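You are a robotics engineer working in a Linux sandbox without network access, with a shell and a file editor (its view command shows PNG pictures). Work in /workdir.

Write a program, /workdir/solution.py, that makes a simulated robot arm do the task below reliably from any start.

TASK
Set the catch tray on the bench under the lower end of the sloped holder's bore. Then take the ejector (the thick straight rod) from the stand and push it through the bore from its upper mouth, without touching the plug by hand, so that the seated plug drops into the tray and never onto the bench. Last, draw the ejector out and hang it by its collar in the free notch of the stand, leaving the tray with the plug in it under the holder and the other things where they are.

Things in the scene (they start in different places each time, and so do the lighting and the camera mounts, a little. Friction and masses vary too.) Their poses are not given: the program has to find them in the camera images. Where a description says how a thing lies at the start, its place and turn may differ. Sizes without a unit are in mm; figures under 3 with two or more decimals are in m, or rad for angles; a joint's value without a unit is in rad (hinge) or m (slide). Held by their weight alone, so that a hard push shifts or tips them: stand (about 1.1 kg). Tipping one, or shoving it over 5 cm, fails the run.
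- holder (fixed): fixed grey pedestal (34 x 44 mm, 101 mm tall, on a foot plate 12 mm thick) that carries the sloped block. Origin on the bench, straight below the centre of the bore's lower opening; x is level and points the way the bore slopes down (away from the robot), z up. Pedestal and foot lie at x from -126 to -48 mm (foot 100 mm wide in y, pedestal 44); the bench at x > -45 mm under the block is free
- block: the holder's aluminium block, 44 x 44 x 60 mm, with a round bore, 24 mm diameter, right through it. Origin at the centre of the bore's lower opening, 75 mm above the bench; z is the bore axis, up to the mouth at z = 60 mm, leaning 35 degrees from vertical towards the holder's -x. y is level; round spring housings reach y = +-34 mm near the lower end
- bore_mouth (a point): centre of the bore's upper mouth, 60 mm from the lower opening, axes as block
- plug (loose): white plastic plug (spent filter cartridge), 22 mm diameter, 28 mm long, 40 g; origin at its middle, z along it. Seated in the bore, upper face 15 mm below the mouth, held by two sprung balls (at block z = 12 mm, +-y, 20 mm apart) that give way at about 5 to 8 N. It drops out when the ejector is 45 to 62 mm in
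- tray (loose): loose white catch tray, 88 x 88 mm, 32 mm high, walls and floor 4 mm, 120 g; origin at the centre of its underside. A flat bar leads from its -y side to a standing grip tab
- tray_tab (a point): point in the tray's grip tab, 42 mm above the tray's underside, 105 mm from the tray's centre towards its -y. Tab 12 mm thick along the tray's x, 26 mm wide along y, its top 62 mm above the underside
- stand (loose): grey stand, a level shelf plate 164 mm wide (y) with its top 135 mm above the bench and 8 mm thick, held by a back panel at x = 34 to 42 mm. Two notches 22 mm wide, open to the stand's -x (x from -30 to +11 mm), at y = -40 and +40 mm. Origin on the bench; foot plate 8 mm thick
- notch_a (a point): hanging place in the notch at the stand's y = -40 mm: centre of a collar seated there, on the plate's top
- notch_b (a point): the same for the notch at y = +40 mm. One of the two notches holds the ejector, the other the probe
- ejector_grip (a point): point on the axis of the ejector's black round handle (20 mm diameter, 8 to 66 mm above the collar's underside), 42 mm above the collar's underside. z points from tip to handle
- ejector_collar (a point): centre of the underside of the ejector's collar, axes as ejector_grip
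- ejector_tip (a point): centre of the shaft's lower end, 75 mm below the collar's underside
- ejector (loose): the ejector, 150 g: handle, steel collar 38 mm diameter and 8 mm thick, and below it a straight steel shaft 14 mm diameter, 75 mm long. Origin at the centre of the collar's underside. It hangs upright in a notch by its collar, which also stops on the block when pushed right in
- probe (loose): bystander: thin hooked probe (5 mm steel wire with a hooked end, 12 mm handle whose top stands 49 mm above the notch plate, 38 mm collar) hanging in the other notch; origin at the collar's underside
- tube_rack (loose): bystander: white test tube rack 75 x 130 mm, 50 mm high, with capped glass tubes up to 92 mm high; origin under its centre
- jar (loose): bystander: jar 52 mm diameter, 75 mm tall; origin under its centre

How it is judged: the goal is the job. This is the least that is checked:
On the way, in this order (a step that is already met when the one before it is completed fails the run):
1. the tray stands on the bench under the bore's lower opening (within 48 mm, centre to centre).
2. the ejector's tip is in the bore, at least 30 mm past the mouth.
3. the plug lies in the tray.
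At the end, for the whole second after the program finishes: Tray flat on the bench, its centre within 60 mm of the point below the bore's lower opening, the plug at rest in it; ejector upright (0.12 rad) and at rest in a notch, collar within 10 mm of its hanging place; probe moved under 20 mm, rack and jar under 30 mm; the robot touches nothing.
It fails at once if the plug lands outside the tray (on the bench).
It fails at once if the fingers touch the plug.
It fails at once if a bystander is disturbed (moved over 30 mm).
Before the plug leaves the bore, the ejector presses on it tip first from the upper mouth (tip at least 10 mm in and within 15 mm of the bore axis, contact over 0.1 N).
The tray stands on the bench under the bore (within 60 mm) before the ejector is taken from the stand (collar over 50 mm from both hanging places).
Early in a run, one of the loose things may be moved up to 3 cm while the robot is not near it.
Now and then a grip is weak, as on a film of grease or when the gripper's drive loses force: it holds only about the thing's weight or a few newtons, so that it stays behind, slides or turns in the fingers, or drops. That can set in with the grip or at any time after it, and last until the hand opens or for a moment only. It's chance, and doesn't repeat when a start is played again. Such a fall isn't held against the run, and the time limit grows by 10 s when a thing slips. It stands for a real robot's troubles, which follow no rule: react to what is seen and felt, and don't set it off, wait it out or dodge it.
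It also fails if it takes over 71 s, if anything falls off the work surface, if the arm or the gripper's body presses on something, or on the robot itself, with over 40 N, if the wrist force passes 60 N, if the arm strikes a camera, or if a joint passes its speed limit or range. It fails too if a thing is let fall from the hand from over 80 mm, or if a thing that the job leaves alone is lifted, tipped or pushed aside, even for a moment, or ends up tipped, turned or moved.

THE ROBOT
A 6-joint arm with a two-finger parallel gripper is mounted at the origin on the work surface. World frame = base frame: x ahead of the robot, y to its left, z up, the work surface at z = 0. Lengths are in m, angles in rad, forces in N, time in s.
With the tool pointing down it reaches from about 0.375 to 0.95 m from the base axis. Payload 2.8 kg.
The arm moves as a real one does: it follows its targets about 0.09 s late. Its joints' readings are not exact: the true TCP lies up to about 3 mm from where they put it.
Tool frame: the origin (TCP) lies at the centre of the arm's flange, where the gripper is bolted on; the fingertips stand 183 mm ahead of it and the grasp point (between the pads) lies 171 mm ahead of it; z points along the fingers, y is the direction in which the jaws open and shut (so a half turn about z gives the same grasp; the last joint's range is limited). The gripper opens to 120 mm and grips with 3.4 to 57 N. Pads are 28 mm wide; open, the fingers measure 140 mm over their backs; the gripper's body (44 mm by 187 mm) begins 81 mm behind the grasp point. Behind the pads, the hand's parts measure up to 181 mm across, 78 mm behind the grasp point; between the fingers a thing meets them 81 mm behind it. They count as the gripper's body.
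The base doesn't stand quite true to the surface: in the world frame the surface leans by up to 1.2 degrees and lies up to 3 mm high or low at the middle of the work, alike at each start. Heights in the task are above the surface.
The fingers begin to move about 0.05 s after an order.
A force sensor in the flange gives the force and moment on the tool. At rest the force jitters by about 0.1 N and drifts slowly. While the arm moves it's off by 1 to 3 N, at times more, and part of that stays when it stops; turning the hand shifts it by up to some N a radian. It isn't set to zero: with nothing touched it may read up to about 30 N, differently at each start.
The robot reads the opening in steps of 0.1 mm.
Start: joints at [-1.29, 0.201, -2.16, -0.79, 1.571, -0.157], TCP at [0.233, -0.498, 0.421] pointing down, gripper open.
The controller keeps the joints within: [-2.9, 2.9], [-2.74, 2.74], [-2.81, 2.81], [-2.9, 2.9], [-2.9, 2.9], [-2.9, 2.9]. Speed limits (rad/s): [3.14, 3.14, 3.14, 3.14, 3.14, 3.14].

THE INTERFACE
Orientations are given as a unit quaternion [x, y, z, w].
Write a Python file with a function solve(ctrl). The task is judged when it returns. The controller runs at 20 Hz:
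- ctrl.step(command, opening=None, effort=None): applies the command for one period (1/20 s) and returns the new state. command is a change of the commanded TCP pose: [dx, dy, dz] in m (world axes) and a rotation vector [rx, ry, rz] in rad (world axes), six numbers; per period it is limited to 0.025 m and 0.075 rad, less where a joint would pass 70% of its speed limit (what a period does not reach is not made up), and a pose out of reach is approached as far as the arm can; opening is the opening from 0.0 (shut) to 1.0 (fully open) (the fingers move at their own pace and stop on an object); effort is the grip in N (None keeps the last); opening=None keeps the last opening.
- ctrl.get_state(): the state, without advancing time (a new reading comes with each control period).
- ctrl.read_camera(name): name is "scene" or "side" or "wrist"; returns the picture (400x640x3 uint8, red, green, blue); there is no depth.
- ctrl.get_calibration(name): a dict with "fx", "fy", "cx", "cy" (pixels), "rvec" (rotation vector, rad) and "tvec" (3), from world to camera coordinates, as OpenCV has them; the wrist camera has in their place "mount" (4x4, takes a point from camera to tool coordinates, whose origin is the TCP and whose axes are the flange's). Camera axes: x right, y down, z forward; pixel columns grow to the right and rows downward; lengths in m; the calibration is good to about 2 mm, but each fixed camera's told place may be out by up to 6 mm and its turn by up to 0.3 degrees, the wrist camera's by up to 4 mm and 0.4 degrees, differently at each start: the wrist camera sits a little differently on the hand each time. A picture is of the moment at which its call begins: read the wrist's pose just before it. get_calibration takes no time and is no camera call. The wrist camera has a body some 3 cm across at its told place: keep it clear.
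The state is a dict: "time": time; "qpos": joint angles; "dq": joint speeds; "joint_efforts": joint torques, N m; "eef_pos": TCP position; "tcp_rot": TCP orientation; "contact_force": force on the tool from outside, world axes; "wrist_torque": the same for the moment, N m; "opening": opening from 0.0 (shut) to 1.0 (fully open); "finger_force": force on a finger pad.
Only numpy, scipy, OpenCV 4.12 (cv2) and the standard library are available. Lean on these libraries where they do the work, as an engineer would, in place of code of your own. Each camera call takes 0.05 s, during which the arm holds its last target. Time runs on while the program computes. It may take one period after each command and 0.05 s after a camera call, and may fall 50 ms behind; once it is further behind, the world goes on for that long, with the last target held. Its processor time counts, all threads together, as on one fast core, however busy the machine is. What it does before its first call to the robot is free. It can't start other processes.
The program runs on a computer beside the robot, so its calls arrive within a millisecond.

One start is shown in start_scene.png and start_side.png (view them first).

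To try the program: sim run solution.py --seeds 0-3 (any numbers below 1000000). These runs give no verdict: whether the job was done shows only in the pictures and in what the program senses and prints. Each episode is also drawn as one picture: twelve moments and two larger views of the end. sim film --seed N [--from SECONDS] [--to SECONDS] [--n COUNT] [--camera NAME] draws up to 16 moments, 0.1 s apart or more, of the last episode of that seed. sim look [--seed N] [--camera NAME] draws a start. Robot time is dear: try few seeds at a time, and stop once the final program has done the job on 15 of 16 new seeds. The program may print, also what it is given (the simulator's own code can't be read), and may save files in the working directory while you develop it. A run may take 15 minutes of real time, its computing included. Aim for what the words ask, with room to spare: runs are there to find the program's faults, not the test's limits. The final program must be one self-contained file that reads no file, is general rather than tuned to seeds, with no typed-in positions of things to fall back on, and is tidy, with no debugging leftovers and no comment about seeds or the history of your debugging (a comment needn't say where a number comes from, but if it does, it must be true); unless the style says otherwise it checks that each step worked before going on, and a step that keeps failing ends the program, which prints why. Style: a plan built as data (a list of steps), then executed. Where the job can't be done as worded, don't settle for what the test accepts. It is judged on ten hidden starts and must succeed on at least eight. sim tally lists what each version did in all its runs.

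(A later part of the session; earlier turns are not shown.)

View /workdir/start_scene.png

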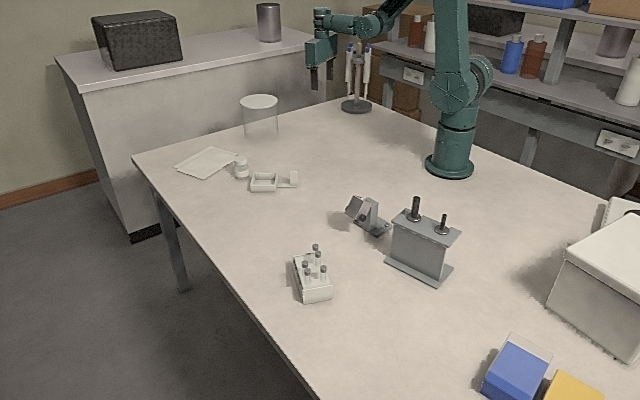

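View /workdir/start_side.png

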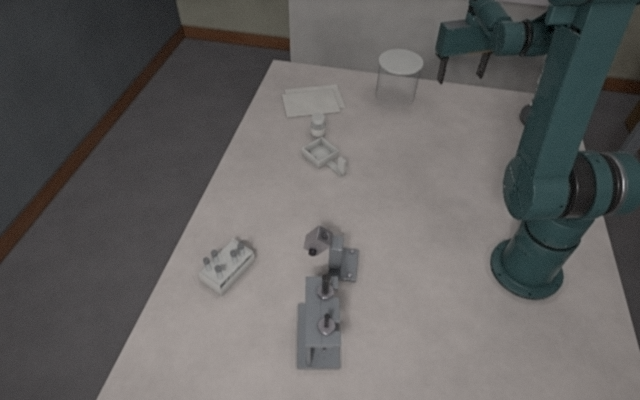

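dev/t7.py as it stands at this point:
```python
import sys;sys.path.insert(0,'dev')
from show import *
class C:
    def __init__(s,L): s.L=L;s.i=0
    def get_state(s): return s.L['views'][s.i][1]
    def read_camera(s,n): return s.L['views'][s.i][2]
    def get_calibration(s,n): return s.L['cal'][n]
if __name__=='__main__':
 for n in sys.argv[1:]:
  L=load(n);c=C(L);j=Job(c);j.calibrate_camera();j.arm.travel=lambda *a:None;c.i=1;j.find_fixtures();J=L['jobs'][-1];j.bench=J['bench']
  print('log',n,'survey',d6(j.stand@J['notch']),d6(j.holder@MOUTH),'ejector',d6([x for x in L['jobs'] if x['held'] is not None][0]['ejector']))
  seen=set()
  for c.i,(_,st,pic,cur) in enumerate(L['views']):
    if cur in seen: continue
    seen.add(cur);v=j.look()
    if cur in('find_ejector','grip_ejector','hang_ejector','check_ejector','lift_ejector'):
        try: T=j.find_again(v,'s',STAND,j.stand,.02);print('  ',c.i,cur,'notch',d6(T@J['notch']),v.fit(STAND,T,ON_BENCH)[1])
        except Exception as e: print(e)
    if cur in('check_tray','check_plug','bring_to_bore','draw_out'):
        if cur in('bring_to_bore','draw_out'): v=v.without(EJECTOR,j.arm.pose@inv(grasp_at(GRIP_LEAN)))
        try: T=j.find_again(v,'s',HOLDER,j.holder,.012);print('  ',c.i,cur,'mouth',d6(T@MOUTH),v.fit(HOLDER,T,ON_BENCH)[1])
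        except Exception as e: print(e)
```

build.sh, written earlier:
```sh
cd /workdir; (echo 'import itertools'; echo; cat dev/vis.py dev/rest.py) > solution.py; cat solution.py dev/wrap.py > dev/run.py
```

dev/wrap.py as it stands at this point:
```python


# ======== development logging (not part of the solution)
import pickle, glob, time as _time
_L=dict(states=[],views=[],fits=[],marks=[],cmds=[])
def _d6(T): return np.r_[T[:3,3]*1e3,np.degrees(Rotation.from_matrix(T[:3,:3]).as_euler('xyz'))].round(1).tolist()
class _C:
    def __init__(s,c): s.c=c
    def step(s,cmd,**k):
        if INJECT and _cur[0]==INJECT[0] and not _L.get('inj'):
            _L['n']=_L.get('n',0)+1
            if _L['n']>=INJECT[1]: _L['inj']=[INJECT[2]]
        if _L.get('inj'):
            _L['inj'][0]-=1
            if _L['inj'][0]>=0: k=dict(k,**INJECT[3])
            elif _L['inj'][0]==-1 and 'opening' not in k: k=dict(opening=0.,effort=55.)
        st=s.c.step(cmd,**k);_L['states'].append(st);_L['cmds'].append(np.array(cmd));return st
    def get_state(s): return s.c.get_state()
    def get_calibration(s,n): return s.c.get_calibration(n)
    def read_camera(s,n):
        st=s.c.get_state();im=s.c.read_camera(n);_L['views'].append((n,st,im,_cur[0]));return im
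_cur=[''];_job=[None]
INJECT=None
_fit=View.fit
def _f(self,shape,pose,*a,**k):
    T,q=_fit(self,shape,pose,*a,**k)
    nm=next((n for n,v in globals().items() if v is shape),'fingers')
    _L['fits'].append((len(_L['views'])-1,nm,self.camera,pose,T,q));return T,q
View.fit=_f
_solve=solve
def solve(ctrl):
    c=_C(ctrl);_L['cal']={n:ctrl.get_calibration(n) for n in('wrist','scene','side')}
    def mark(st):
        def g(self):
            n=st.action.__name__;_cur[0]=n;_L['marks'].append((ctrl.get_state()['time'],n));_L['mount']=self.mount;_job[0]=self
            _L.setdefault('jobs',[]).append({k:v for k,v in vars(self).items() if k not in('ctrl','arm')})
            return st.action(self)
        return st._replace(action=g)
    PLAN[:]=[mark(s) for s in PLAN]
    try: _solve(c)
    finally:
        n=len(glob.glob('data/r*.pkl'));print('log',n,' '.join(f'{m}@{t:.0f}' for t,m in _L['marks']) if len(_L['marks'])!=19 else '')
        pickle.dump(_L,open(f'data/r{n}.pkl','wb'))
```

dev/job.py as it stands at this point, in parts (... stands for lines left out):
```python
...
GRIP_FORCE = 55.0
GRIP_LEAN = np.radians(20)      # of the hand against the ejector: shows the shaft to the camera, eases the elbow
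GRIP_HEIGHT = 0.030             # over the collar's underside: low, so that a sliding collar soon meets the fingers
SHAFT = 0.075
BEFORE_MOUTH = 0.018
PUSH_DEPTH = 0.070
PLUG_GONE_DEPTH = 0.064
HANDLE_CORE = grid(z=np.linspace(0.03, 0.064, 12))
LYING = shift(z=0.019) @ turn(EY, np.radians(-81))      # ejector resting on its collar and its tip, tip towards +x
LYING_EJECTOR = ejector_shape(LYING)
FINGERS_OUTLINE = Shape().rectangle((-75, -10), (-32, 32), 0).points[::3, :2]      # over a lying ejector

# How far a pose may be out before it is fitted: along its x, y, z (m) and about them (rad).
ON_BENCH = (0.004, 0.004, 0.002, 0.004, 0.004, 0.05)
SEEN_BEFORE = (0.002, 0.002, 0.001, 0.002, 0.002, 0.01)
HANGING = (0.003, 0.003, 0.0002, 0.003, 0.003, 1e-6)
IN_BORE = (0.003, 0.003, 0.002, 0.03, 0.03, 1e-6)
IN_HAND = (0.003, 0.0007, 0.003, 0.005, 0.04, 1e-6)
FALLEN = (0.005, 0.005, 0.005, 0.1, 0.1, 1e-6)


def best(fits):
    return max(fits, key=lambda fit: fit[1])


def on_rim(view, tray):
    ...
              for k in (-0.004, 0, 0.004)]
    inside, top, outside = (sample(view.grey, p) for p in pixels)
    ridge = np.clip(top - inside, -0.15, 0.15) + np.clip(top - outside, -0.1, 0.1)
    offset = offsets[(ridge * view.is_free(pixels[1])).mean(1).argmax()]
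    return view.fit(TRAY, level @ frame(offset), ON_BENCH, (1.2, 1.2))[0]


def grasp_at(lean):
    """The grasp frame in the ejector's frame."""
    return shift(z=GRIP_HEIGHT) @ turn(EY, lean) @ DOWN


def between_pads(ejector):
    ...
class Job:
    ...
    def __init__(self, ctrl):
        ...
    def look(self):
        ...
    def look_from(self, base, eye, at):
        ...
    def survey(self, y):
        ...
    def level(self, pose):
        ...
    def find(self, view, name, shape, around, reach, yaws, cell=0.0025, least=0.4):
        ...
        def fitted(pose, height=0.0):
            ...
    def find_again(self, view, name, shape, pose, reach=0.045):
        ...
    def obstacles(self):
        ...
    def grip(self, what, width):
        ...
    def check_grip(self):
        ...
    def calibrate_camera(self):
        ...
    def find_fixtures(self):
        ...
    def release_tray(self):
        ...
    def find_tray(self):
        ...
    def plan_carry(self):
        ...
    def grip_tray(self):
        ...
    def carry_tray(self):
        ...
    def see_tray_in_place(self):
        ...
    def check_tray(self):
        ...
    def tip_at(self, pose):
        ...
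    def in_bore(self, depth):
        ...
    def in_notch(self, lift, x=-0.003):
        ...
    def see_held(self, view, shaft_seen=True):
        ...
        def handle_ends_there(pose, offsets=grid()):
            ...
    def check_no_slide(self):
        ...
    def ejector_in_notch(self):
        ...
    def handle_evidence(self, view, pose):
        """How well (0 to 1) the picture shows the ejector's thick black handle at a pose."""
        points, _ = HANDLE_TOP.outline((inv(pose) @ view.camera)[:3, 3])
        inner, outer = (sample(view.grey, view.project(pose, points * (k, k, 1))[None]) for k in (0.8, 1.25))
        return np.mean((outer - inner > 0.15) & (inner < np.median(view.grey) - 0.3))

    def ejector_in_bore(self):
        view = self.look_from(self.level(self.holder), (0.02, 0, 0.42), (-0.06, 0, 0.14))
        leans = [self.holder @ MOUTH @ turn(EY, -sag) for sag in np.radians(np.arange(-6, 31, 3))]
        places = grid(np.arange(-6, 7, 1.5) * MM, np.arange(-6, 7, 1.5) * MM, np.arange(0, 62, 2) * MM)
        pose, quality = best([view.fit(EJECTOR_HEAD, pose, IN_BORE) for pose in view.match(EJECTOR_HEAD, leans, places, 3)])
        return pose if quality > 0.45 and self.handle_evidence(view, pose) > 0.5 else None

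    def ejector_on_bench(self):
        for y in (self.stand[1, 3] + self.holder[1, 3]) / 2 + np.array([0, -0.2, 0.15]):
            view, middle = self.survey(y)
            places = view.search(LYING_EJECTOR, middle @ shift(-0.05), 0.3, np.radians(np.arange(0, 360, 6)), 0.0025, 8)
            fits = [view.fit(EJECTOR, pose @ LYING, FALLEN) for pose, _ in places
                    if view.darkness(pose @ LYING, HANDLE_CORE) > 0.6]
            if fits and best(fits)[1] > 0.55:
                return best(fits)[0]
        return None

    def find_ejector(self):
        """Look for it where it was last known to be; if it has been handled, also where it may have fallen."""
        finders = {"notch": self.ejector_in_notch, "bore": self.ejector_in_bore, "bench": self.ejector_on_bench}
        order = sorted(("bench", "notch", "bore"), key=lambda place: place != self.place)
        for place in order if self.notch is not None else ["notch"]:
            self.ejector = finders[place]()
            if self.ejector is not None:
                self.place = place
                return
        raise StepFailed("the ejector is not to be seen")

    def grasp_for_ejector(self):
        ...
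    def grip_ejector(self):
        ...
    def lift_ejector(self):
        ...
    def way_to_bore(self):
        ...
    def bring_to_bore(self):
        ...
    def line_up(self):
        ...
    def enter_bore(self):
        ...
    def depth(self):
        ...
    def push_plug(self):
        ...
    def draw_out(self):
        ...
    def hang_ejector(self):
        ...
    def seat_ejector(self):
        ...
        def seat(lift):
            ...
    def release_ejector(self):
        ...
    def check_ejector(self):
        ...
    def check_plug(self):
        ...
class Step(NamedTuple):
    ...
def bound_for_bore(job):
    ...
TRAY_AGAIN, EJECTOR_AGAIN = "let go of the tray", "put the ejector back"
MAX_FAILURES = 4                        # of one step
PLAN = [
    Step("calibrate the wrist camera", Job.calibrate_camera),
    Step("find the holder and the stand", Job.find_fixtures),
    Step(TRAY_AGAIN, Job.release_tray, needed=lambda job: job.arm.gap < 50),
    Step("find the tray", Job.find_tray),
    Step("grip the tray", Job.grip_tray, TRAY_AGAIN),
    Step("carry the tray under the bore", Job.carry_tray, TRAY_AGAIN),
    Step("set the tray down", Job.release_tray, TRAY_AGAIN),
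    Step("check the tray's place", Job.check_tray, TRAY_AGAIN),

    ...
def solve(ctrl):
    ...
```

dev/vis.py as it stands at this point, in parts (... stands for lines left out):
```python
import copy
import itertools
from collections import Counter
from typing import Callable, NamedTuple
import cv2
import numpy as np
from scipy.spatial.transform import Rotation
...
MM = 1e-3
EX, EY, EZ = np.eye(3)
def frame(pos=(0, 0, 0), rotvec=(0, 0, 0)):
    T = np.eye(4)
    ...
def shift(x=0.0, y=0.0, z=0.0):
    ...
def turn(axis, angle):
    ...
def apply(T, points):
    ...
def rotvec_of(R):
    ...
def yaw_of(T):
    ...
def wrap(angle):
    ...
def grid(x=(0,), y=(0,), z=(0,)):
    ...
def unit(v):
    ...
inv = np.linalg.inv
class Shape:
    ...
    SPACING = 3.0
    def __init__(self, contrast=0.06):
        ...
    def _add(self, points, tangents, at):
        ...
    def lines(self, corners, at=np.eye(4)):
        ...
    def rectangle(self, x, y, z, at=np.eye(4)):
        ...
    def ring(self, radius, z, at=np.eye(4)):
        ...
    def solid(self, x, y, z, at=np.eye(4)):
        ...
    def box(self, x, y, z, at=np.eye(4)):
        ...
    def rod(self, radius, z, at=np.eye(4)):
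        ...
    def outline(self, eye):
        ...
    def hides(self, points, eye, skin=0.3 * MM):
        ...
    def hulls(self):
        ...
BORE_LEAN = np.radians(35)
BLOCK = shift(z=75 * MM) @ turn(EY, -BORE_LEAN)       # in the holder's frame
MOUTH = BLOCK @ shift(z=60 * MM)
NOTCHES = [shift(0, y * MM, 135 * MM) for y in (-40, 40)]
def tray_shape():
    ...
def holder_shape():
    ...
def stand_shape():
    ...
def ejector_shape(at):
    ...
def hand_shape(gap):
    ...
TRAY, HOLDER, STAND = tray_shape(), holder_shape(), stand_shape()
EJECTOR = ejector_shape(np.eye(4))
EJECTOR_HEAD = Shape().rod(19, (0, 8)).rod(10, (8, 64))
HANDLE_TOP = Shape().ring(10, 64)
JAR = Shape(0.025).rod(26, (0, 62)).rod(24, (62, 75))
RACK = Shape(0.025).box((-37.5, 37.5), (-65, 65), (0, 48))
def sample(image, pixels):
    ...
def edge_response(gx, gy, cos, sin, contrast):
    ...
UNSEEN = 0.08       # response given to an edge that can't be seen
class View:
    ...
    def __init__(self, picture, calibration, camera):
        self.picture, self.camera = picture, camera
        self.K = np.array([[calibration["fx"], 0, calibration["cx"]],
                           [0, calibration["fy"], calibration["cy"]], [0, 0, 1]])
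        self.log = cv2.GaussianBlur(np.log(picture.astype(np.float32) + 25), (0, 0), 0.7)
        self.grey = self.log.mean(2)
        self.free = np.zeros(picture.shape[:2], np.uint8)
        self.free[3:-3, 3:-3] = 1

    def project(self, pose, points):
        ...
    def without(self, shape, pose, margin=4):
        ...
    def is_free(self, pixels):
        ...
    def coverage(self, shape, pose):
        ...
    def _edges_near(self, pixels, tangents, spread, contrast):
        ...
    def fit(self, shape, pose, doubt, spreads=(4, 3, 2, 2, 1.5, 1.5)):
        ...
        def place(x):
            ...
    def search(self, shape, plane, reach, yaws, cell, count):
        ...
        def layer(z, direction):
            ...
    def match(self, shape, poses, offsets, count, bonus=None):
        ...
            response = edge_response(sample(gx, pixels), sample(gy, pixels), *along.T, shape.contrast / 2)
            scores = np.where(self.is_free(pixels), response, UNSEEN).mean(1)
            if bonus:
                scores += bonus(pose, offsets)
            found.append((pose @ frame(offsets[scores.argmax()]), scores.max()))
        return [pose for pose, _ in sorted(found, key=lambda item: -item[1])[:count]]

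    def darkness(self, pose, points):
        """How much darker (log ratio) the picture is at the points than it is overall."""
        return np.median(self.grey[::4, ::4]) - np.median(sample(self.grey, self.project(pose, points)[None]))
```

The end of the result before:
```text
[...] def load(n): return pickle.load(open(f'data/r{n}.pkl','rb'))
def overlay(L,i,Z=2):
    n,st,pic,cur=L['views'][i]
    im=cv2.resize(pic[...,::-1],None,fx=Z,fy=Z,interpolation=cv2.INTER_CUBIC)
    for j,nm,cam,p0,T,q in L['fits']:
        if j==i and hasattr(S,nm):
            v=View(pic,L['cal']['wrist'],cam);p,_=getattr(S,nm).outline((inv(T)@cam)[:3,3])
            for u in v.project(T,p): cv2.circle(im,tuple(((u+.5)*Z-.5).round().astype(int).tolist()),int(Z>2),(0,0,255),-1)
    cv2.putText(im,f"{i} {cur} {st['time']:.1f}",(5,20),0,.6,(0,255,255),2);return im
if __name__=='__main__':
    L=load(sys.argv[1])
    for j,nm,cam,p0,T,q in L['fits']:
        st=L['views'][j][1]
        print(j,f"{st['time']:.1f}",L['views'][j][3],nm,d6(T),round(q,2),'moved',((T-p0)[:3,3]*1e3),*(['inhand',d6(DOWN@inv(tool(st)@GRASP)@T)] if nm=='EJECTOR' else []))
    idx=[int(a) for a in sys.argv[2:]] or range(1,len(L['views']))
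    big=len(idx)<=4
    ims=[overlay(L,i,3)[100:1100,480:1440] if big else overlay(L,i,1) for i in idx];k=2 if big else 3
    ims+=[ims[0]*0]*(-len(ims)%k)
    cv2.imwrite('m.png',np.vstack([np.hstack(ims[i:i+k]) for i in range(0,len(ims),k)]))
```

```bash
cd /workdir && sim tally | tail -40; ls data | wc -l; cat dev/jobs.py; python3 dev/jobs.py 23 | tail -30; python3 dev/jobs.py 24 | tail -30; sed -n 236,245p dev/job.py
```

View /workdir/start_scene.png

```text
version 1, dev/p0.py: 1 runs, on seeds 0; peak wrist force 0 N, highest fall 0 mm, largest shift of a thing to be left alone 0 mm
version 2, dev/p1.py: 4 runs, on seeds 0-2,4; peak wrist force 2 N, highest fall 0 mm, largest shift of a thing to be left alone 0 mm
version 3, dev/run.py: 1 runs, on seeds 0; peak wrist force 8 N, highest fall 32 mm, largest shift of a thing to be left alone 1 mm
version 4, dev/run.py: 4 runs, on seeds 1-4; peak wrist force 28 N, highest fall 136 mm, largest shift of a thing to be left alone 2 mm
version 5, dev/p2.py: 1 runs, on seeds 0; peak wrist force 2 N, highest fall 0 mm, largest shift of a thing to be left alone 0 mm
version 6, dev/run.py: 4 runs, on seeds 1-4; peak wrist force 10 N, highest fall 39 mm, largest shift of a thing to be left alone 0 mm
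version 7, dev/run.py: 6 runs, on seeds 4-9; peak wrist force 38 N, highest fall 38 mm, largest shift of a thing to be left alone 0 mm
version 8, dev/run.py: 8 runs, on seeds 5,10-16; peak wrist force 47 N, highest fall 40 mm, largest shift of a thing to be left alone 13 mm
version 9, dev/run_5.py: 1 runs, on seeds 5; peak wrist force 5 N, highest fall 104 mm, largest shift of a thing to be left alone 0 mm
version 10, dev/run_15.py: 1 runs, on seeds 15; peak wrist force 60 N, highest fall 90 mm, largest shift of a thing to be left alone 0 mm
The program as it stands hasn't run.
50
import sys;sys.path.insert(0,'dev')
from show import *
L=load(sys.argv[1])
for (t,m),J in zip(L['marks'],L['jobs']):
    print(f'{t:.1f}',m,J['place'],'held',None if J['held'] is None else d6(DOWN@J['held'])[[0,2,4]],*[f'{k} {d6(J[k])[[0,1,2,5]]}' for k in('tray','stand','ejector') if J[k] is not None])
0.0 calibrate_camera notch held None
0.1 find_fixtures notch held None
3.0 find_tray notch held None stand [568.2 317.5  -0.1  17.2]
4.6 grip_tray notch held None tray [ 528.  -271.2   -4.4  -78. ] stand [568.2 317.5  -0.1  17.2]
7.6 carry_tray notch held None tray [ 528.9 -272.     0.9  -78.1] stand [568.2 317.5  -0.1  17.2]
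10.3 release_tray notch held None tray [ 528.9 -272.     0.9  -78.1] stand [568.2 317.5  -0.1  17.2]
12.7 check_tray notch held None tray [ 528.9 -272.     0.9  -78.1] stand [568.2 317.5  -0.1  17.2]
15.9 find_ejector notch held None tray [563.7 -79.4  -6.8  -8.2] stand [568.2 317.5  -0.1  17.2]
17.7 grip_ejector notch held None tray [563.7 -79.4  -6.8  -8.2] stand [570.2 320.5  -3.2  17.2] ejector [581.6 281.9 131.7  17.2]
20.0 lift_ejector notch held [  9.6 -26.6 -20. ] tray [563.7 -79.4  -6.8  -8.2] stand [570.2 320.5  -3.2  17.2] ejector [581.8 282.8 131.6  17.2]
20.7 release_ejector notch held [  9.6 -26.6 -20. ] tray [563.7 -79.4  -6.8  -8.2] stand [570.2 320.5  -3.2  17.2] ejector [581.8 282.8 131.6  17.2]
22.8 find_ejector notch held None tray [563.7 -79.4  -6.8  -8.2] stand [570.2 320.5  -3.2  17.2] ejector [581.8 282.8 131.6  17.2]
23.7 grip_ejector notch held None tray [563.7 -79.4  -6.8  -8.2] stand [570.1 320.4  -3.1  17.2] ejector [581.1 281.1 131.8  17.2]
26.1 lift_ejector notch held [ 10.4 -27.  -20. ] tray [563.7 -79.4  -6.8  -8.2] stand [570.1 320.4  -3.1  17.2] ejector [581.4 281.9 131.7  17.2]
28.0 bring_to_bore air held [  8.8 -29.3 -19.9] tray [563.7 -79.4  -6.8  -8.2] stand [570.1 320.4  -3.1  17.2] ejector [581.4 281.9 131.7  17.2]
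29.9 release_ejector air held [  8.8 -29.3 -19.9] tray [563.7 -79.4  -6.8  -8.2] stand [570.1 320.4  -3.1  17.2] ejector [581.4 281.9 131.7  17.2]
31.0 find_ejector bench held None tray [563.7 -79.4  -6.8  -8.2] stand [570.1 320.4  -3.1  17.2] ejector [581.4 281.9 131.7  17.2]
32.1 check_tray bench held None tray [563.7 -79.4  -6.8  -8.2] stand [570.1 320.4  -3.1  17.2] ejector [403.1  95.9  17.4  18. ]
34.0 grip_ejector bench held None tray [564.7 -80.3  -1.8  -7.7] stand [570.1 320.4  -3.1  17.2] ejector [403.1  95.9  17.4  18. ]
34.0 find_ejector bench held None tray [564.7 -80.3  -1.8  -7.7] stand [570.1 320.4  -3.1  17.2] ejector [403.1  95.9  17.4  18. ]
35.8 check_tray bench held None tray [564.7 -80.3  -1.8  -7.7] stand [570.1 320.4  -3.1  17.2] ejector [403.4  95.9  19.7  18. ]
37.8 grip_ejector bench held None tray [564.8 -80.4  -1.7  -7.7] stand [570.1 320.4  -3.1  17.2] ejector [403.4  95.9  19.7  18. ]
37.8 find_ejector bench held None tray [564.8 -80.4  -1.7  -7.7] stand [570.1 320.4  -3.1  17.2] ejector [403.4  95.9  19.7  18. ]
39.6 check_tray bench held None tray [564.8 -80.4  -1.7  -7.7] stand [570.1 320.4  -3.1  17.2] ejector [403.4  95.9  19.4  18. ]
41.6 grip_ejector bench held None tray [564.7 -80.4  -1.6  -7.7] stand [570.1 320.4  -3.1  17.2] ejector [403.4  95.9  19.4  18. ]
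41.6 find_ejector bench held None tray [564.7 -80.4  -1.6  -7.7] stand [570.1 320.4  -3.1  17.2] ejector [403.4  95.9  19.4  18. ]
43.4 check_tray bench held None tray [564.7 -80.4  -1.6  -7.7] stand [570.1 320.4  -3.1  17.2] ejector [403.5  95.9  19.9  18. ]
45.4 grip_ejector bench held None tray [564.8 -80.4  -1.5  -7.7] stand [570.1 320.4  -3.1  17.2] ejector [403.5  95.9  19.9  18. ]
0.0 calibrate_camera notch held None
0.1 find_fixtures notch held None
3.3 find_tray notch held None stand [470.2 200.4  -0.2  25.8]
5.0 grip_tray notch held None tray [ 490.5 -197.1   -4.3  -18.8] stand [470.2 200.4  -0.2  25.8]
8.4 carry_tray notch held None tray [ 493.4 -199.4   -0.2  -18.8] stand [470.2 200.4  -0.2  25.8]
11.3 release_tray notch held None tray [ 493.4 -199.4   -0.2  -18.8] stand [470.2 200.4  -0.2  25.8]
13.2 check_tray notch held None tray [ 493.4 -199.4   -0.2  -18.8] stand [470.2 200.4  -0.2  25.8]
16.3 find_ejector notch held None tray [715.2 -62.8  -2.9 -16.4] stand [470.2 200.4  -0.2  25.8]
17.8 grip_ejector notch held None tray [715.2 -62.8  -2.9 -16.4] stand [472.9 200.1  -1.8  25.8] ejector [489.9 163.6 133.3  25.8]
19.9 lift_ejector notch held [ 10.3 -27.2 -20. ] tray [715.2 -62.8  -2.9 -16.4] stand [472.9 200.1  -1.8  25.8] ejector [490.3 165.3 133.2  25.8]
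21.6 bring_to_bore air held [  9.7 -26.9 -19.9] tray [715.2 -62.8  -2.9 -16.4] stand [472.9 200.1  -1.8  25.8] ejector [490.3 165.3 133.2  25.8]
23.4 line_up air held [  9.7 -26.9 -19.9] tray [715.2 -62.8  -2.9 -16.4] stand [472.9 200.1  -1.8  25.8] ejector [490.3 165.3 133.2  25.8]
23.5 enter_bore air held [  9.8 -26.6 -19.8] tray [715.2 -62.8  -2.9 -16.4] stand [472.9 200.1  -1.8  25.8] ejector [490.3 165.3 133.2  25.8]
24.8 push_plug bore held [  9.8 -26.6 -19.8] tray [715.2 -62.8  -2.9 -16.4] stand [472.9 200.1  -1.8  25.8] ejector [490.3 165.3 133.2  25.8]
26.6 draw_out bore held [  9.8 -26.6 -19.8] tray [715.2 -62.8  -2.9 -16.4] stand [472.9 200.1  -1.8  25.8] ejector [490.3 165.3 133.2  25.8]
28.3 hang_ejector air held [  9.8 -26.6 -19.8] tray [715.2 -62.8  -2.9 -16.4] stand [472.9 200.1  -1.8  25.8] ejector [490.3 165.3 133.2  25.8]
29.8 release_ejector air held [  9.8 -26.6 -19.8] tray [715.2 -62.8  -2.9 -16.4] stand [472.9 200.1  -1.8  25.8] ejector [490.3 165.3 133.2  25.8]
31.2 find_ejector bench held None tray [715.2 -62.8  -2.9 -16.4] stand [472.9 200.1  -1.8  25.8] ejector [490.3 165.3 133.2  25.8]
32.9 grip_ejector bench held None tray [715.2 -62.8  -2.9 -16.4] stand [472.9 200.1  -1.8  25.8] ejector [363.5  74.   15.5 -18.7]
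32.9 find_ejector bench held None tray [715.2 -62.8  -2.9 -16.4] stand [472.9 200.1  -1.8  25.8] ejector [363.5  74.   15.5 -18.7]
33.5 grip_ejector bench held None tray [715.2 -62.8  -2.9 -16.4] stand [472.9 200.1  -1.8  25.8] ejector [356.   76.3  18.  -18.4]
33.5 find_ejector bench held None tray [715.2 -62.8  -2.9 -16.4] stand [472.9 200.1  -1.8  25.8] ejector [356.   76.3  18.  -18.4]
35.7 grip_ejector bench held None tray [715.2 -62.8  -2.9 -16.4] stand [472.9 200.1  -1.8  25.8] ejector [354.4  74.3  21.1 -18.1]
35.7 find_ejector bench held None tray [715.2 -62.8  -2.9 -16.4] stand [472.9 200.1  -1.8  25.8] ejector [354.4  74.3  21.1 -18.1]
36.9 grip_ejector bench held None tray [715.2 -62.8  -2.9 -16.4] stand [472.9 200.1  -1.8  25.8] ejector [ 673.6 -101.1   14.7   66.6]
        return pose @ shift(z=SHAFT) @ inv(self.held)

    def in_bore(self, depth):
        return self.tip_at(self.holder @ MOUTH @ shift(z=-depth))

    def in_notch(self, lift, x=-0.003):
        return self.tip_at(self.level(self.stand) @ shift(x, z=self.stand[2, 3] - self.bench + lift - SHAFT) @ self.notch)

    def see_held(self, view, shaft_seen=True):
        """Measure how the ejector sits between the pads; returns how far its tip has moved there."""
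```

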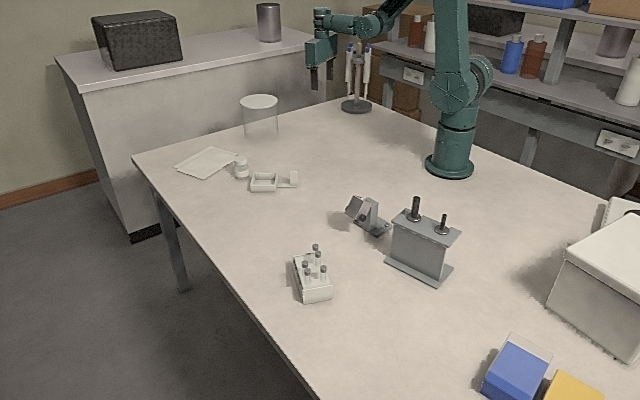

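```bash
cd /workdir && cat > dev/t25.py <<'E'
import sys;sys.path.insert(0,'dev')
from t7 import *
L=load(24);print(np.array(L['cal']['wrist']['mount']).round(3).tolist(),L['cal']['wrist']['fx'])
for i,v in enumerate(L['views']): print(i,v[3],round(v[1]['time'],1),end=' | ')
print()
for lean in(.55,.3,0,-.3,-.55):
    print(lean,[min([r for r in np.arange(.1,.6,.005) if reachable(shift(r,0,z)@turn(EY,-lean)@DOWN@inv(GRASP))]).round(3) for z in(.02,.08,.15,.235,.26)])
for lean in(20,50,64):
    print(lean,(grasp_at(np.radians(lean))@L['mount'])[:3,3]*1e3)
E
python3 dev/t25.py; python3 dev/show.py 24 >/dev/null
```

View /workdir/m.png

```text
[[-0.001, -0.958, -0.288, 0.082], [1.0, -0.001, -0.0, 0.016], [-0.0, -0.288, 0.958, 0.02], [0.0, 0.0, 0.0, 1.0]] 366.66118904076393
0 calibrate_camera 0.0 | 1 find_fixtures 2.3 | 2 find_tray 4.6 | 3 grip_tray 6.9 | 4 check_tray 16.0 | 5 find_ejector 17.7 | 6 grip_ejector 18.8 | 7 lift_ejector 20.5 | 8 line_up 23.4 | 9 push_plug 26.5 | 10 draw_out 27.3 | 11 find_ejector 32.6 | 12 find_ejector 33.3 | 13 find_ejector 34.0 | 14 find_ejector 35.4 | 15 find_ejector 36.7 | 
Traceback (most recent call last):
  File "/workdir/dev/t25.py", line 7, in <module>
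    print(lean,[min([r for r in np.arange(.1,.6,.005) if reachable(shift(r,0,z)@turn(EY,-lean)@DOWN@inv(GRASP))]).round(3) for z in(.02,.08,.15,.235,.26)])
                                                         ~~~~~~~~~^^^^^^^^^^^^^^^^^^^^^^^^^^^^^^^^^^^^^^^^^^^^^
  File "/workdir/solution.py", line 402, in reachable
    return bool(np.all(np.abs(joints_for(poses)) < JOINT_RANGE - margin))
                              ~~~~~~~~~~^^^^^^^
  File "/workdir/solution.py", line 393, in joints_for
    hand = Rotation.from_euler("z", -q1) * Rotation.from_matrix(poses[:, :3, :3] @ DOWN[:3, :3])
           ~~~~~~~~~~~~~~~~~~~~~~~~~~~~~~^~~~~~~~~~~~~~~~~~~~~~~~~~~~~~~~~~~~~~~~~~~~~~~~~~~~~~~
  File "scipy/spatial/transform/_rotation.pyx", line 2692, in scipy.spatial.transform._rotation.Rotation.__mul__
  File "scipy/spatial/transform/_rotation.pyx", line 870, in scipy.spatial.transform._rotation.Rotation.__init__
ValueError: Found zero norm quaternions in `quat`.
```

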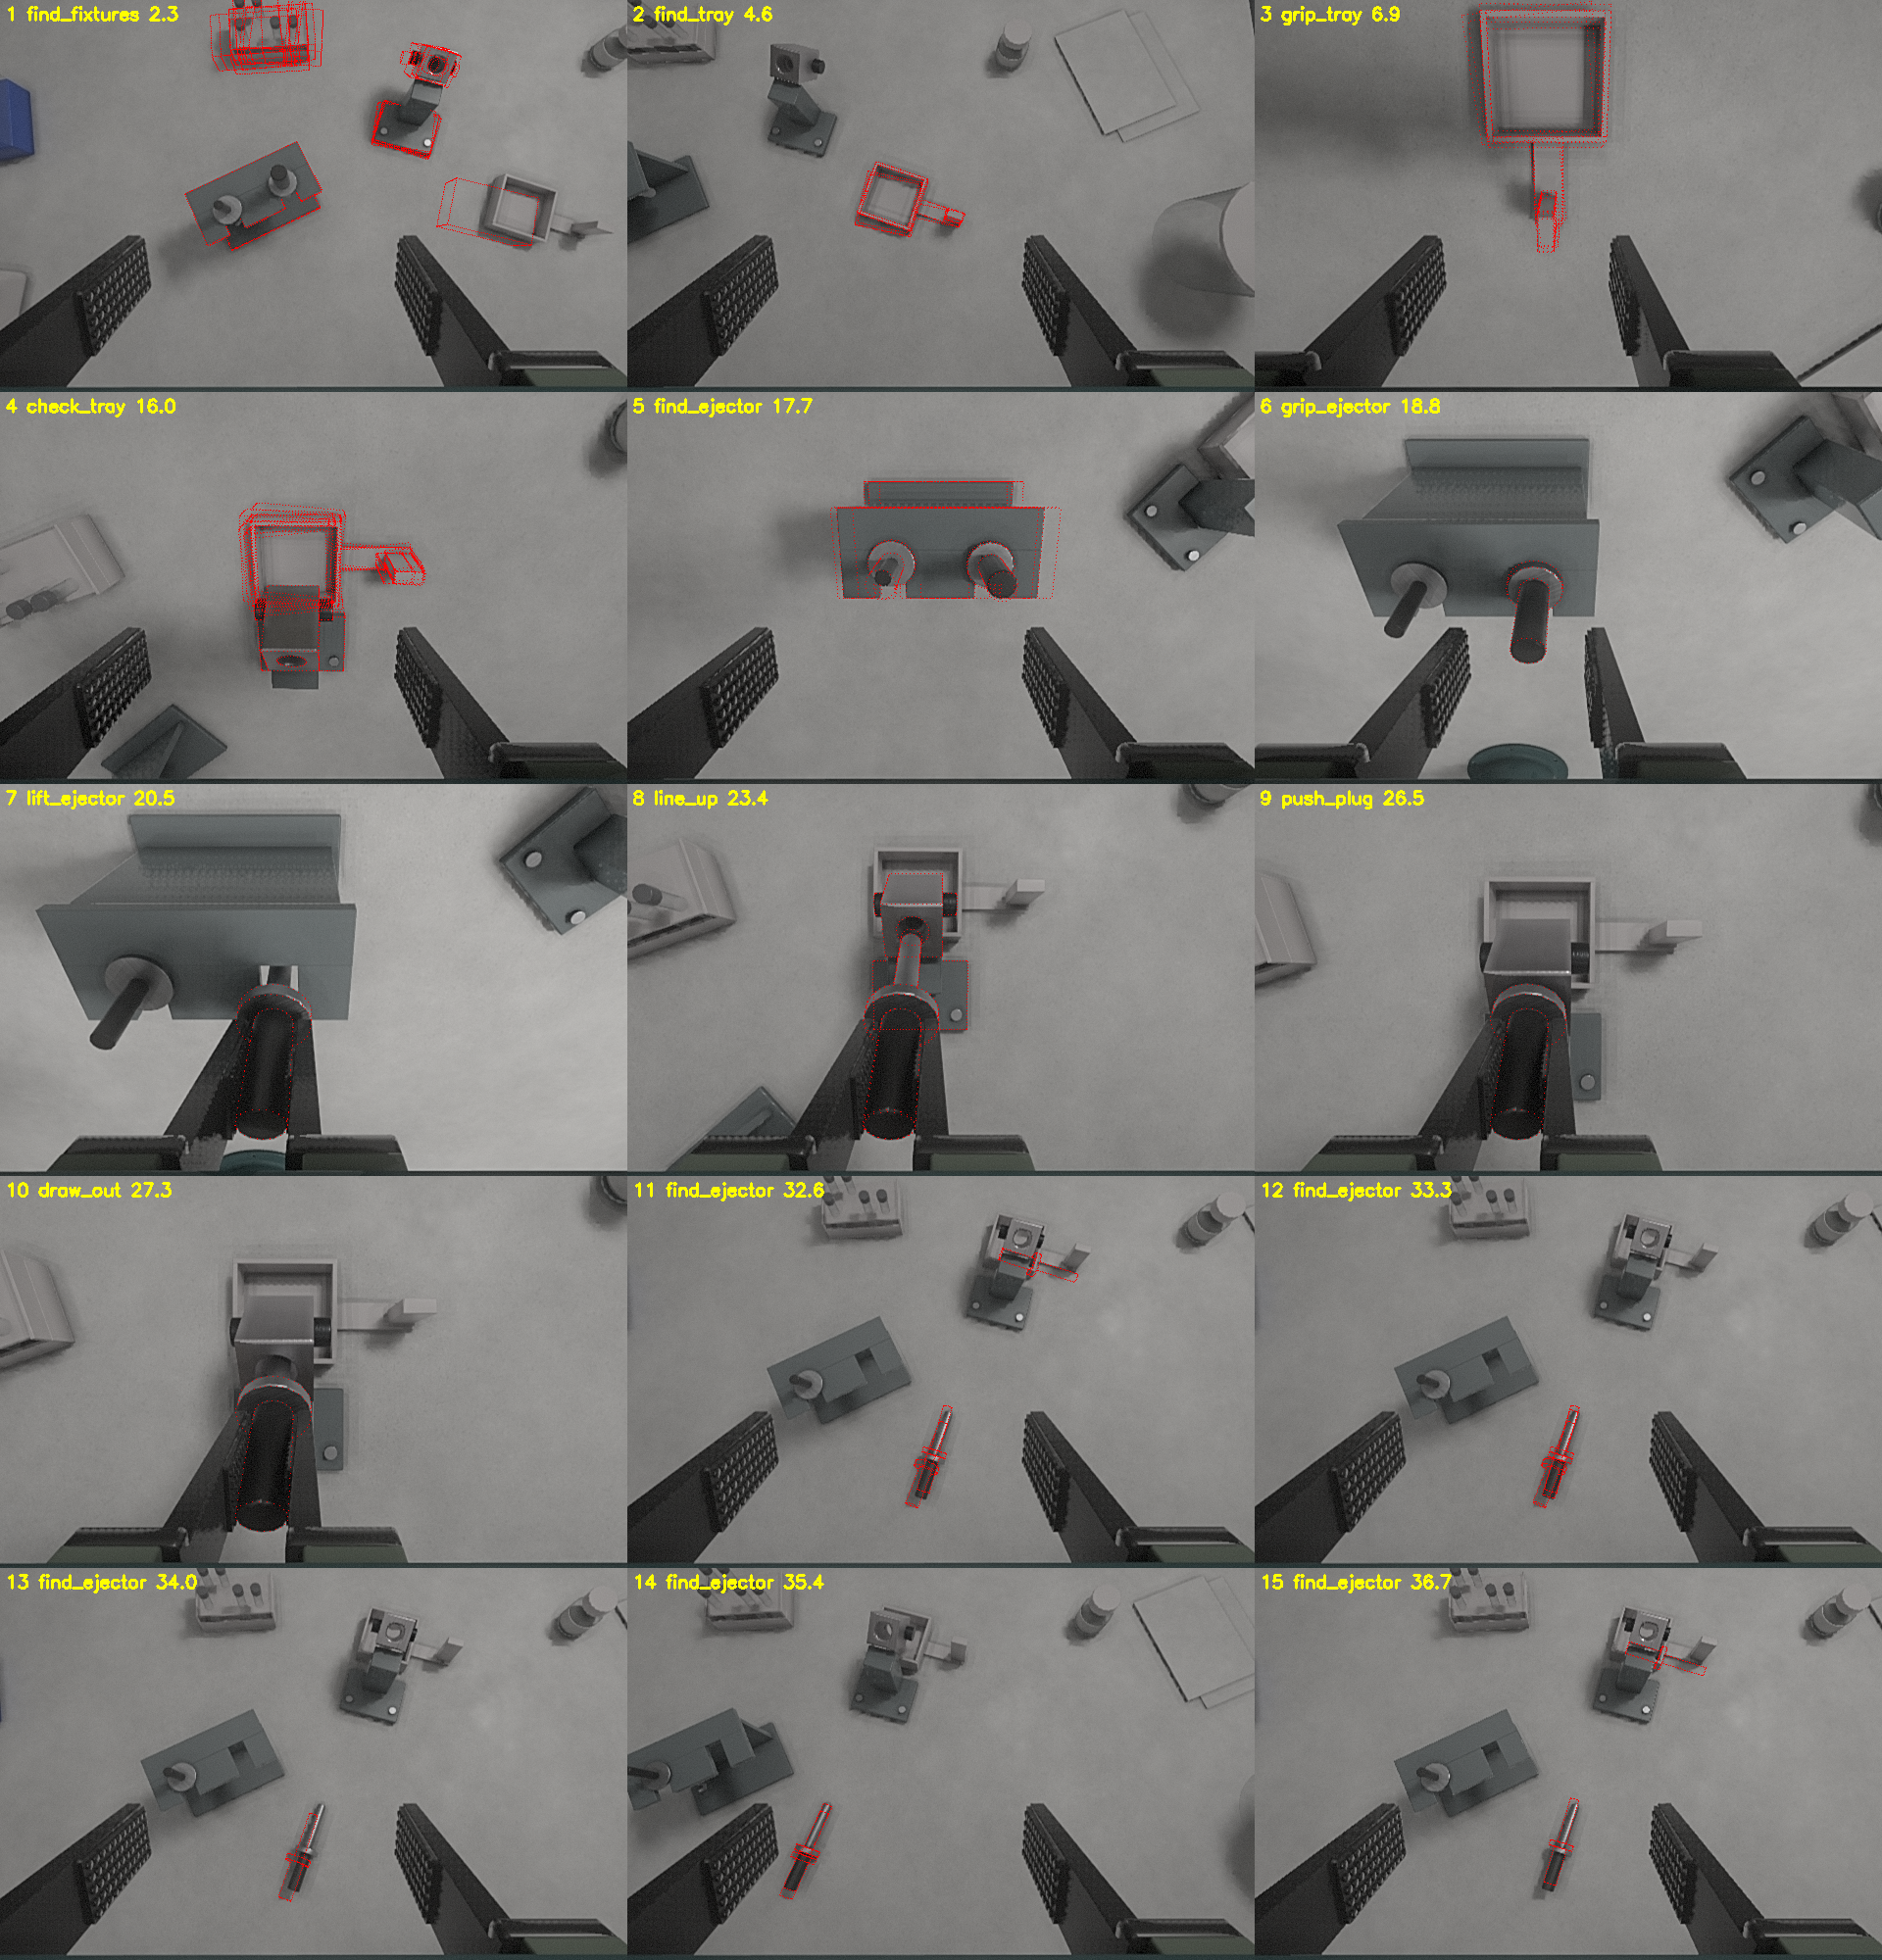

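```bash
cd /workdir && python3 - <<'E'
s=open('dev/arm.py').read()
s=s.replace('Rotation.from_euler("z", -q1) *','Rotation.from_euler("z", -np.nan_to_num(q1)) *')
open('dev/arm.py','w').write(s)
E
sh dev/build.sh; python3 dev/t25.py | tail -9
cat > dev/t26.py <<'E'
import sys;sys.path.insert(0,'dev')
from t7 import *
import glob
for n in range(len(glob.glob('data/r*.pkl'))):
    L=load(n)
    v=[f[0] for f in L.get('fits',[]) if f[1]=='EJECTOR' and L['views'][f[0]][3]=='find_ejector']
    if v: print(n,sorted(set(v)),[(i,L['views'][i][3]) for i in range(min(v),len(L['views']))])
E
python3 dev/t26.py
```

```text
0 calibrate_camera 0.0 | 1 find_fixtures 2.3 | 2 find_tray 4.6 | 3 grip_tray 6.9 | 4 check_tray 16.0 | 5 find_ejector 17.7 | 6 grip_ejector 18.8 | 7 lift_ejector 20.5 | 8 line_up 23.4 | 9 push_plug 26.5 | 10 draw_out 27.3 | 11 find_ejector 32.6 | 12 find_ejector 33.3 | 13 find_ejector 34.0 | 14 find_ejector 35.4 | 15 find_ejector 36.7 | 
0.55 [np.float64(0.47), np.float64(0.46), np.float64(0.435), np.float64(0.21), np.float64(0.21)]
0.3 [np.float64(0.38), np.float64(0.405), np.float64(0.155), np.float64(0.155), np.float64(0.155)]
0 [np.float64(0.35), np.float64(0.37), np.float64(0.365), np.float64(0.1), np.float64(0.1)]
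-0.3 [np.float64(0.29), np.float64(0.29), np.float64(0.265), np.float64(0.1), np.float64(0.1)]
-0.55 [np.float64(0.225), np.float64(0.215), np.float64(0.175), np.float64(0.1), np.float64(0.1)]
20 [125.8 -18.6 142.7]
50 [165.3 -18.6  64.7]
64 [168.8 -18.6  23.7]
4 [17] [(17, 'find_ejector'), (18, 'grip_ejector'), (19, 'lift_ejector'), (20, 'hang_ejector'), (21, 'hang_ejector'), (22, 'hang_ejector'), (23, 'hang_ejector')]
23 [10, 12, 14, 16] [(10, 'find_ejector'), (11, 'check_tray'), (12, 'find_ejector'), (13, 'check_tray'), (14, 'find_ejector'), (15, 'check_tray'), (16, 'find_ejector'), (17, 'check_tray')]
24 [11, 12, 13, 14, 15] [(11, 'find_ejector'), (12, 'find_ejector'), (13, 'find_ejector'), (14, 'find_ejector'), (15, 'find_ejector')]
```

```bash
cd /workdir && cp dev/job.py dev/job_old.py && python3 - <<'E'
s=open('dev/job.py').read()
def rep(a,b):
    global s
    assert s.count(a)==1,(s.count(a),a)
    s=s.replace(a,b)
def between(a,b,new):
    global s
    i=s.index(a);j=s.index(b,i);s=s[:i]+new+s[j:]

between('    def ejector_on_bench','    def find_ejector','''    def ejector_on_bench(self):
        for y in (self.stand[1, 3] + self.holder[1, 3]) / 2 + np.array([0, -0.2, 0.15]):
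            view = self.look_from(shift(y=y), (0.42, 0, 0.55), (0.43, 0, 0))
            view = view.without(HOLDER, self.holder).without(STAND, self.stand, 2).without(RACK, self.rack)
            places = view.search(LYING_EJECTOR, shift(0.5, y, self.bench), 0.27, np.radians(np.arange(0, 360, 6)), 0.0025, 8)
            fits = [fit_lying(view, place @ LYING) for place, _ in places
                    if black_share(view, place @ LYING, grid())[0] > 0.3]
            if fits and best(fits)[1] > 0.45:
                return best(fits)[0]
        return None

''')
rep('''def grasp_at(lean):''','''def black_share(view, pose, offsets):
    """For each offset of an ejector's pose, the share of its handle that looks black."""
    pixels = view.project(pose, (offsets[:, None] + HANDLE_CORE).reshape(-1, 3)).reshape(len(offsets), -1, 2)
    return np.mean((sample(view.grey, pixels) < view.typical - 0.6) & view.is_free(pixels), 1)


def fit_lying(view, pose):
    """Fit an ejector that lies near a pose; its black handle tells it from its shadow. Returns pose and quality."""
    turned = [frame(pose[:3, 3], EZ * angle) @ frame(-pose[:3, 3]) @ pose for angle in np.radians(np.arange(-9, 10, 3))]
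    slides = grid(y=np.arange(-9, 10, 1.5) * MM, z=np.arange(-21, 22, 1.5) * MM)
    starts = view.match(EJECTOR, turned, slides, 2, lambda *args: 0.4 * black_share(view, *args))
    fits = [view.fit(EJECTOR, start, FALLEN, (2, 1.5, 1.5, 1.5)) for start in starts]
    return best([(pose, quality * black_share(view, pose, grid())[0]) for pose, quality in fits])


def grasp_at(lean):''')
rep('HANDLE_CORE = grid(z=np.linspace(0.03, 0.064, 12))','HANDLE_CORE = grid(y=(-0.006, 0.006), z=np.linspace(0.02, 0.062, 8))')
rep('FALLEN = (0.005, 0.005, 0.005, 0.1, 0.1, 1e-6)','FALLEN = (0.002, 0.004, 0.004, 0.05, 0.05, 1e-6)')
open('dev/job.py','w').write(s)
s=open('dev/vis.py').read()
i=s.index('\n    def darkness');s=s[:i]
rep('''        self.grey = self.log.mean(2)
''','''        self.grey = self.log.mean(2)
        self.typical = np.median(self.grey[::4, ::4])       # the bench's brightness
''')
open('dev/vis.py','w').write(s)
E
sed -i 's/inner < np.median(view.grey) - 0.3/inner < view.typical - 0.3/' dev/job.py
sh dev/build.sh
cat > dev/t27.py <<'E'
import sys;sys.path.insert(0,'dev')
from t7 import *
import time
ims=[]
for n,idx in((23,[10,12,11]),(24,[11,13,14,15,10,1]),(4,[17,18])):
  L=load(n);c=C(L);j=Job(c);j.calibrate_camera();j.arm.travel=lambda *a:None;c.i=1;j.find_fixtures()
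  j.bench=j.holder[2,3]
  for c.i in idx:
    v=j.look();v=v.without(HOLDER,j.holder).without(STAND,j.stand,2).without(RACK,j.rack)
    t=time.process_time()
    places=v.search(LYING_EJECTOR,shift(.5,v.camera[1,3],j.bench),.27,np.radians(np.arange(0,360,6)),.0025,8)
    fits=[fit_lying(v,p@LYING) for p,_ in places if black_share(v,p@LYING,grid())[0]>.3]
    print(n,c.i,round(time.process_time()-t,2),[round(f[1],2) for f in fits],d6(best(fits)[0]) if fits else None)
    im=cv2.resize(v.picture[...,::-1],None,fx=3,fy=3,interpolation=cv2.INTER_CUBIC)
    if fits:
        T=best(fits)[0];p=v.project(T,EJECTOR.outline((inv(T)@v.camera)[:3,3])[0])*3+1
        for u in p: cv2.circle(im,tuple(u.round().astype(int).tolist()),1,(0,0,255),-1)
        ims.append(cv2.getRectSubPix(im,(450,450),tuple(p.mean(0))))
ims+=[ims[0]*0]*(-len(ims)%4)
cv2.imwrite('m.png',np.vstack([np.hstack(ims[i:i+4]) for i in range(0,len(ims),4)]))
E
python3 dev/t27.py
```

View /workdir/m.png

```text
23 10 0.28 [np.float64(0.82), np.float64(0.82), np.float64(0.8), np.float64(0.41)] [403.1  97.7  18.6  -1.6 -82.2  21.1]
23 12 0.24 [np.float64(0.83), np.float64(0.42), np.float64(0.83), np.float64(0.44)] [403.1  97.7  20.6  -1.7 -81.8  21.1]
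23 11 0.21 [np.float64(0.76), np.float64(0.3), np.float64(0.35)] [403.9  98.5  17.8  -1.2 -78.9  20.9]
24 11 0.25 [np.float64(0.8), np.float64(0.73), np.float64(0.46), np.float64(0.5)] [355.   74.8  13.6   2.4 -84.4 -21.6]
24 13 0.23 [np.float64(0.77), np.float64(0.78), np.float64(0.45)] [355.3  74.7  15.8   2.6 -84.8 -21.7]
24 14 0.2 [np.float64(0.9), np.float64(0.91)] [354.   75.8  16.9   1.7 -79.4 -20.9]
24 15 0.26 [np.float64(0.76), np.float64(0.74), np.float64(0.72), np.float64(0.48)] [354.7  75.   13.6   2.  -82.8 -21.2]
24 10 0.21 [] None
24 1 0.18 [] None
4 17 0.26 [np.float64(0.88), np.float64(0.75), np.float64(0.46), np.float64(0.88)] [458.9 334.5  20.4  -3.6 -87.5  11.1]
4 18 0.26 [np.float64(0.72), np.float64(0.62), np.float64(0.3)] [460.1 336.3  15.6   2.2 -86.4   5. ]
```

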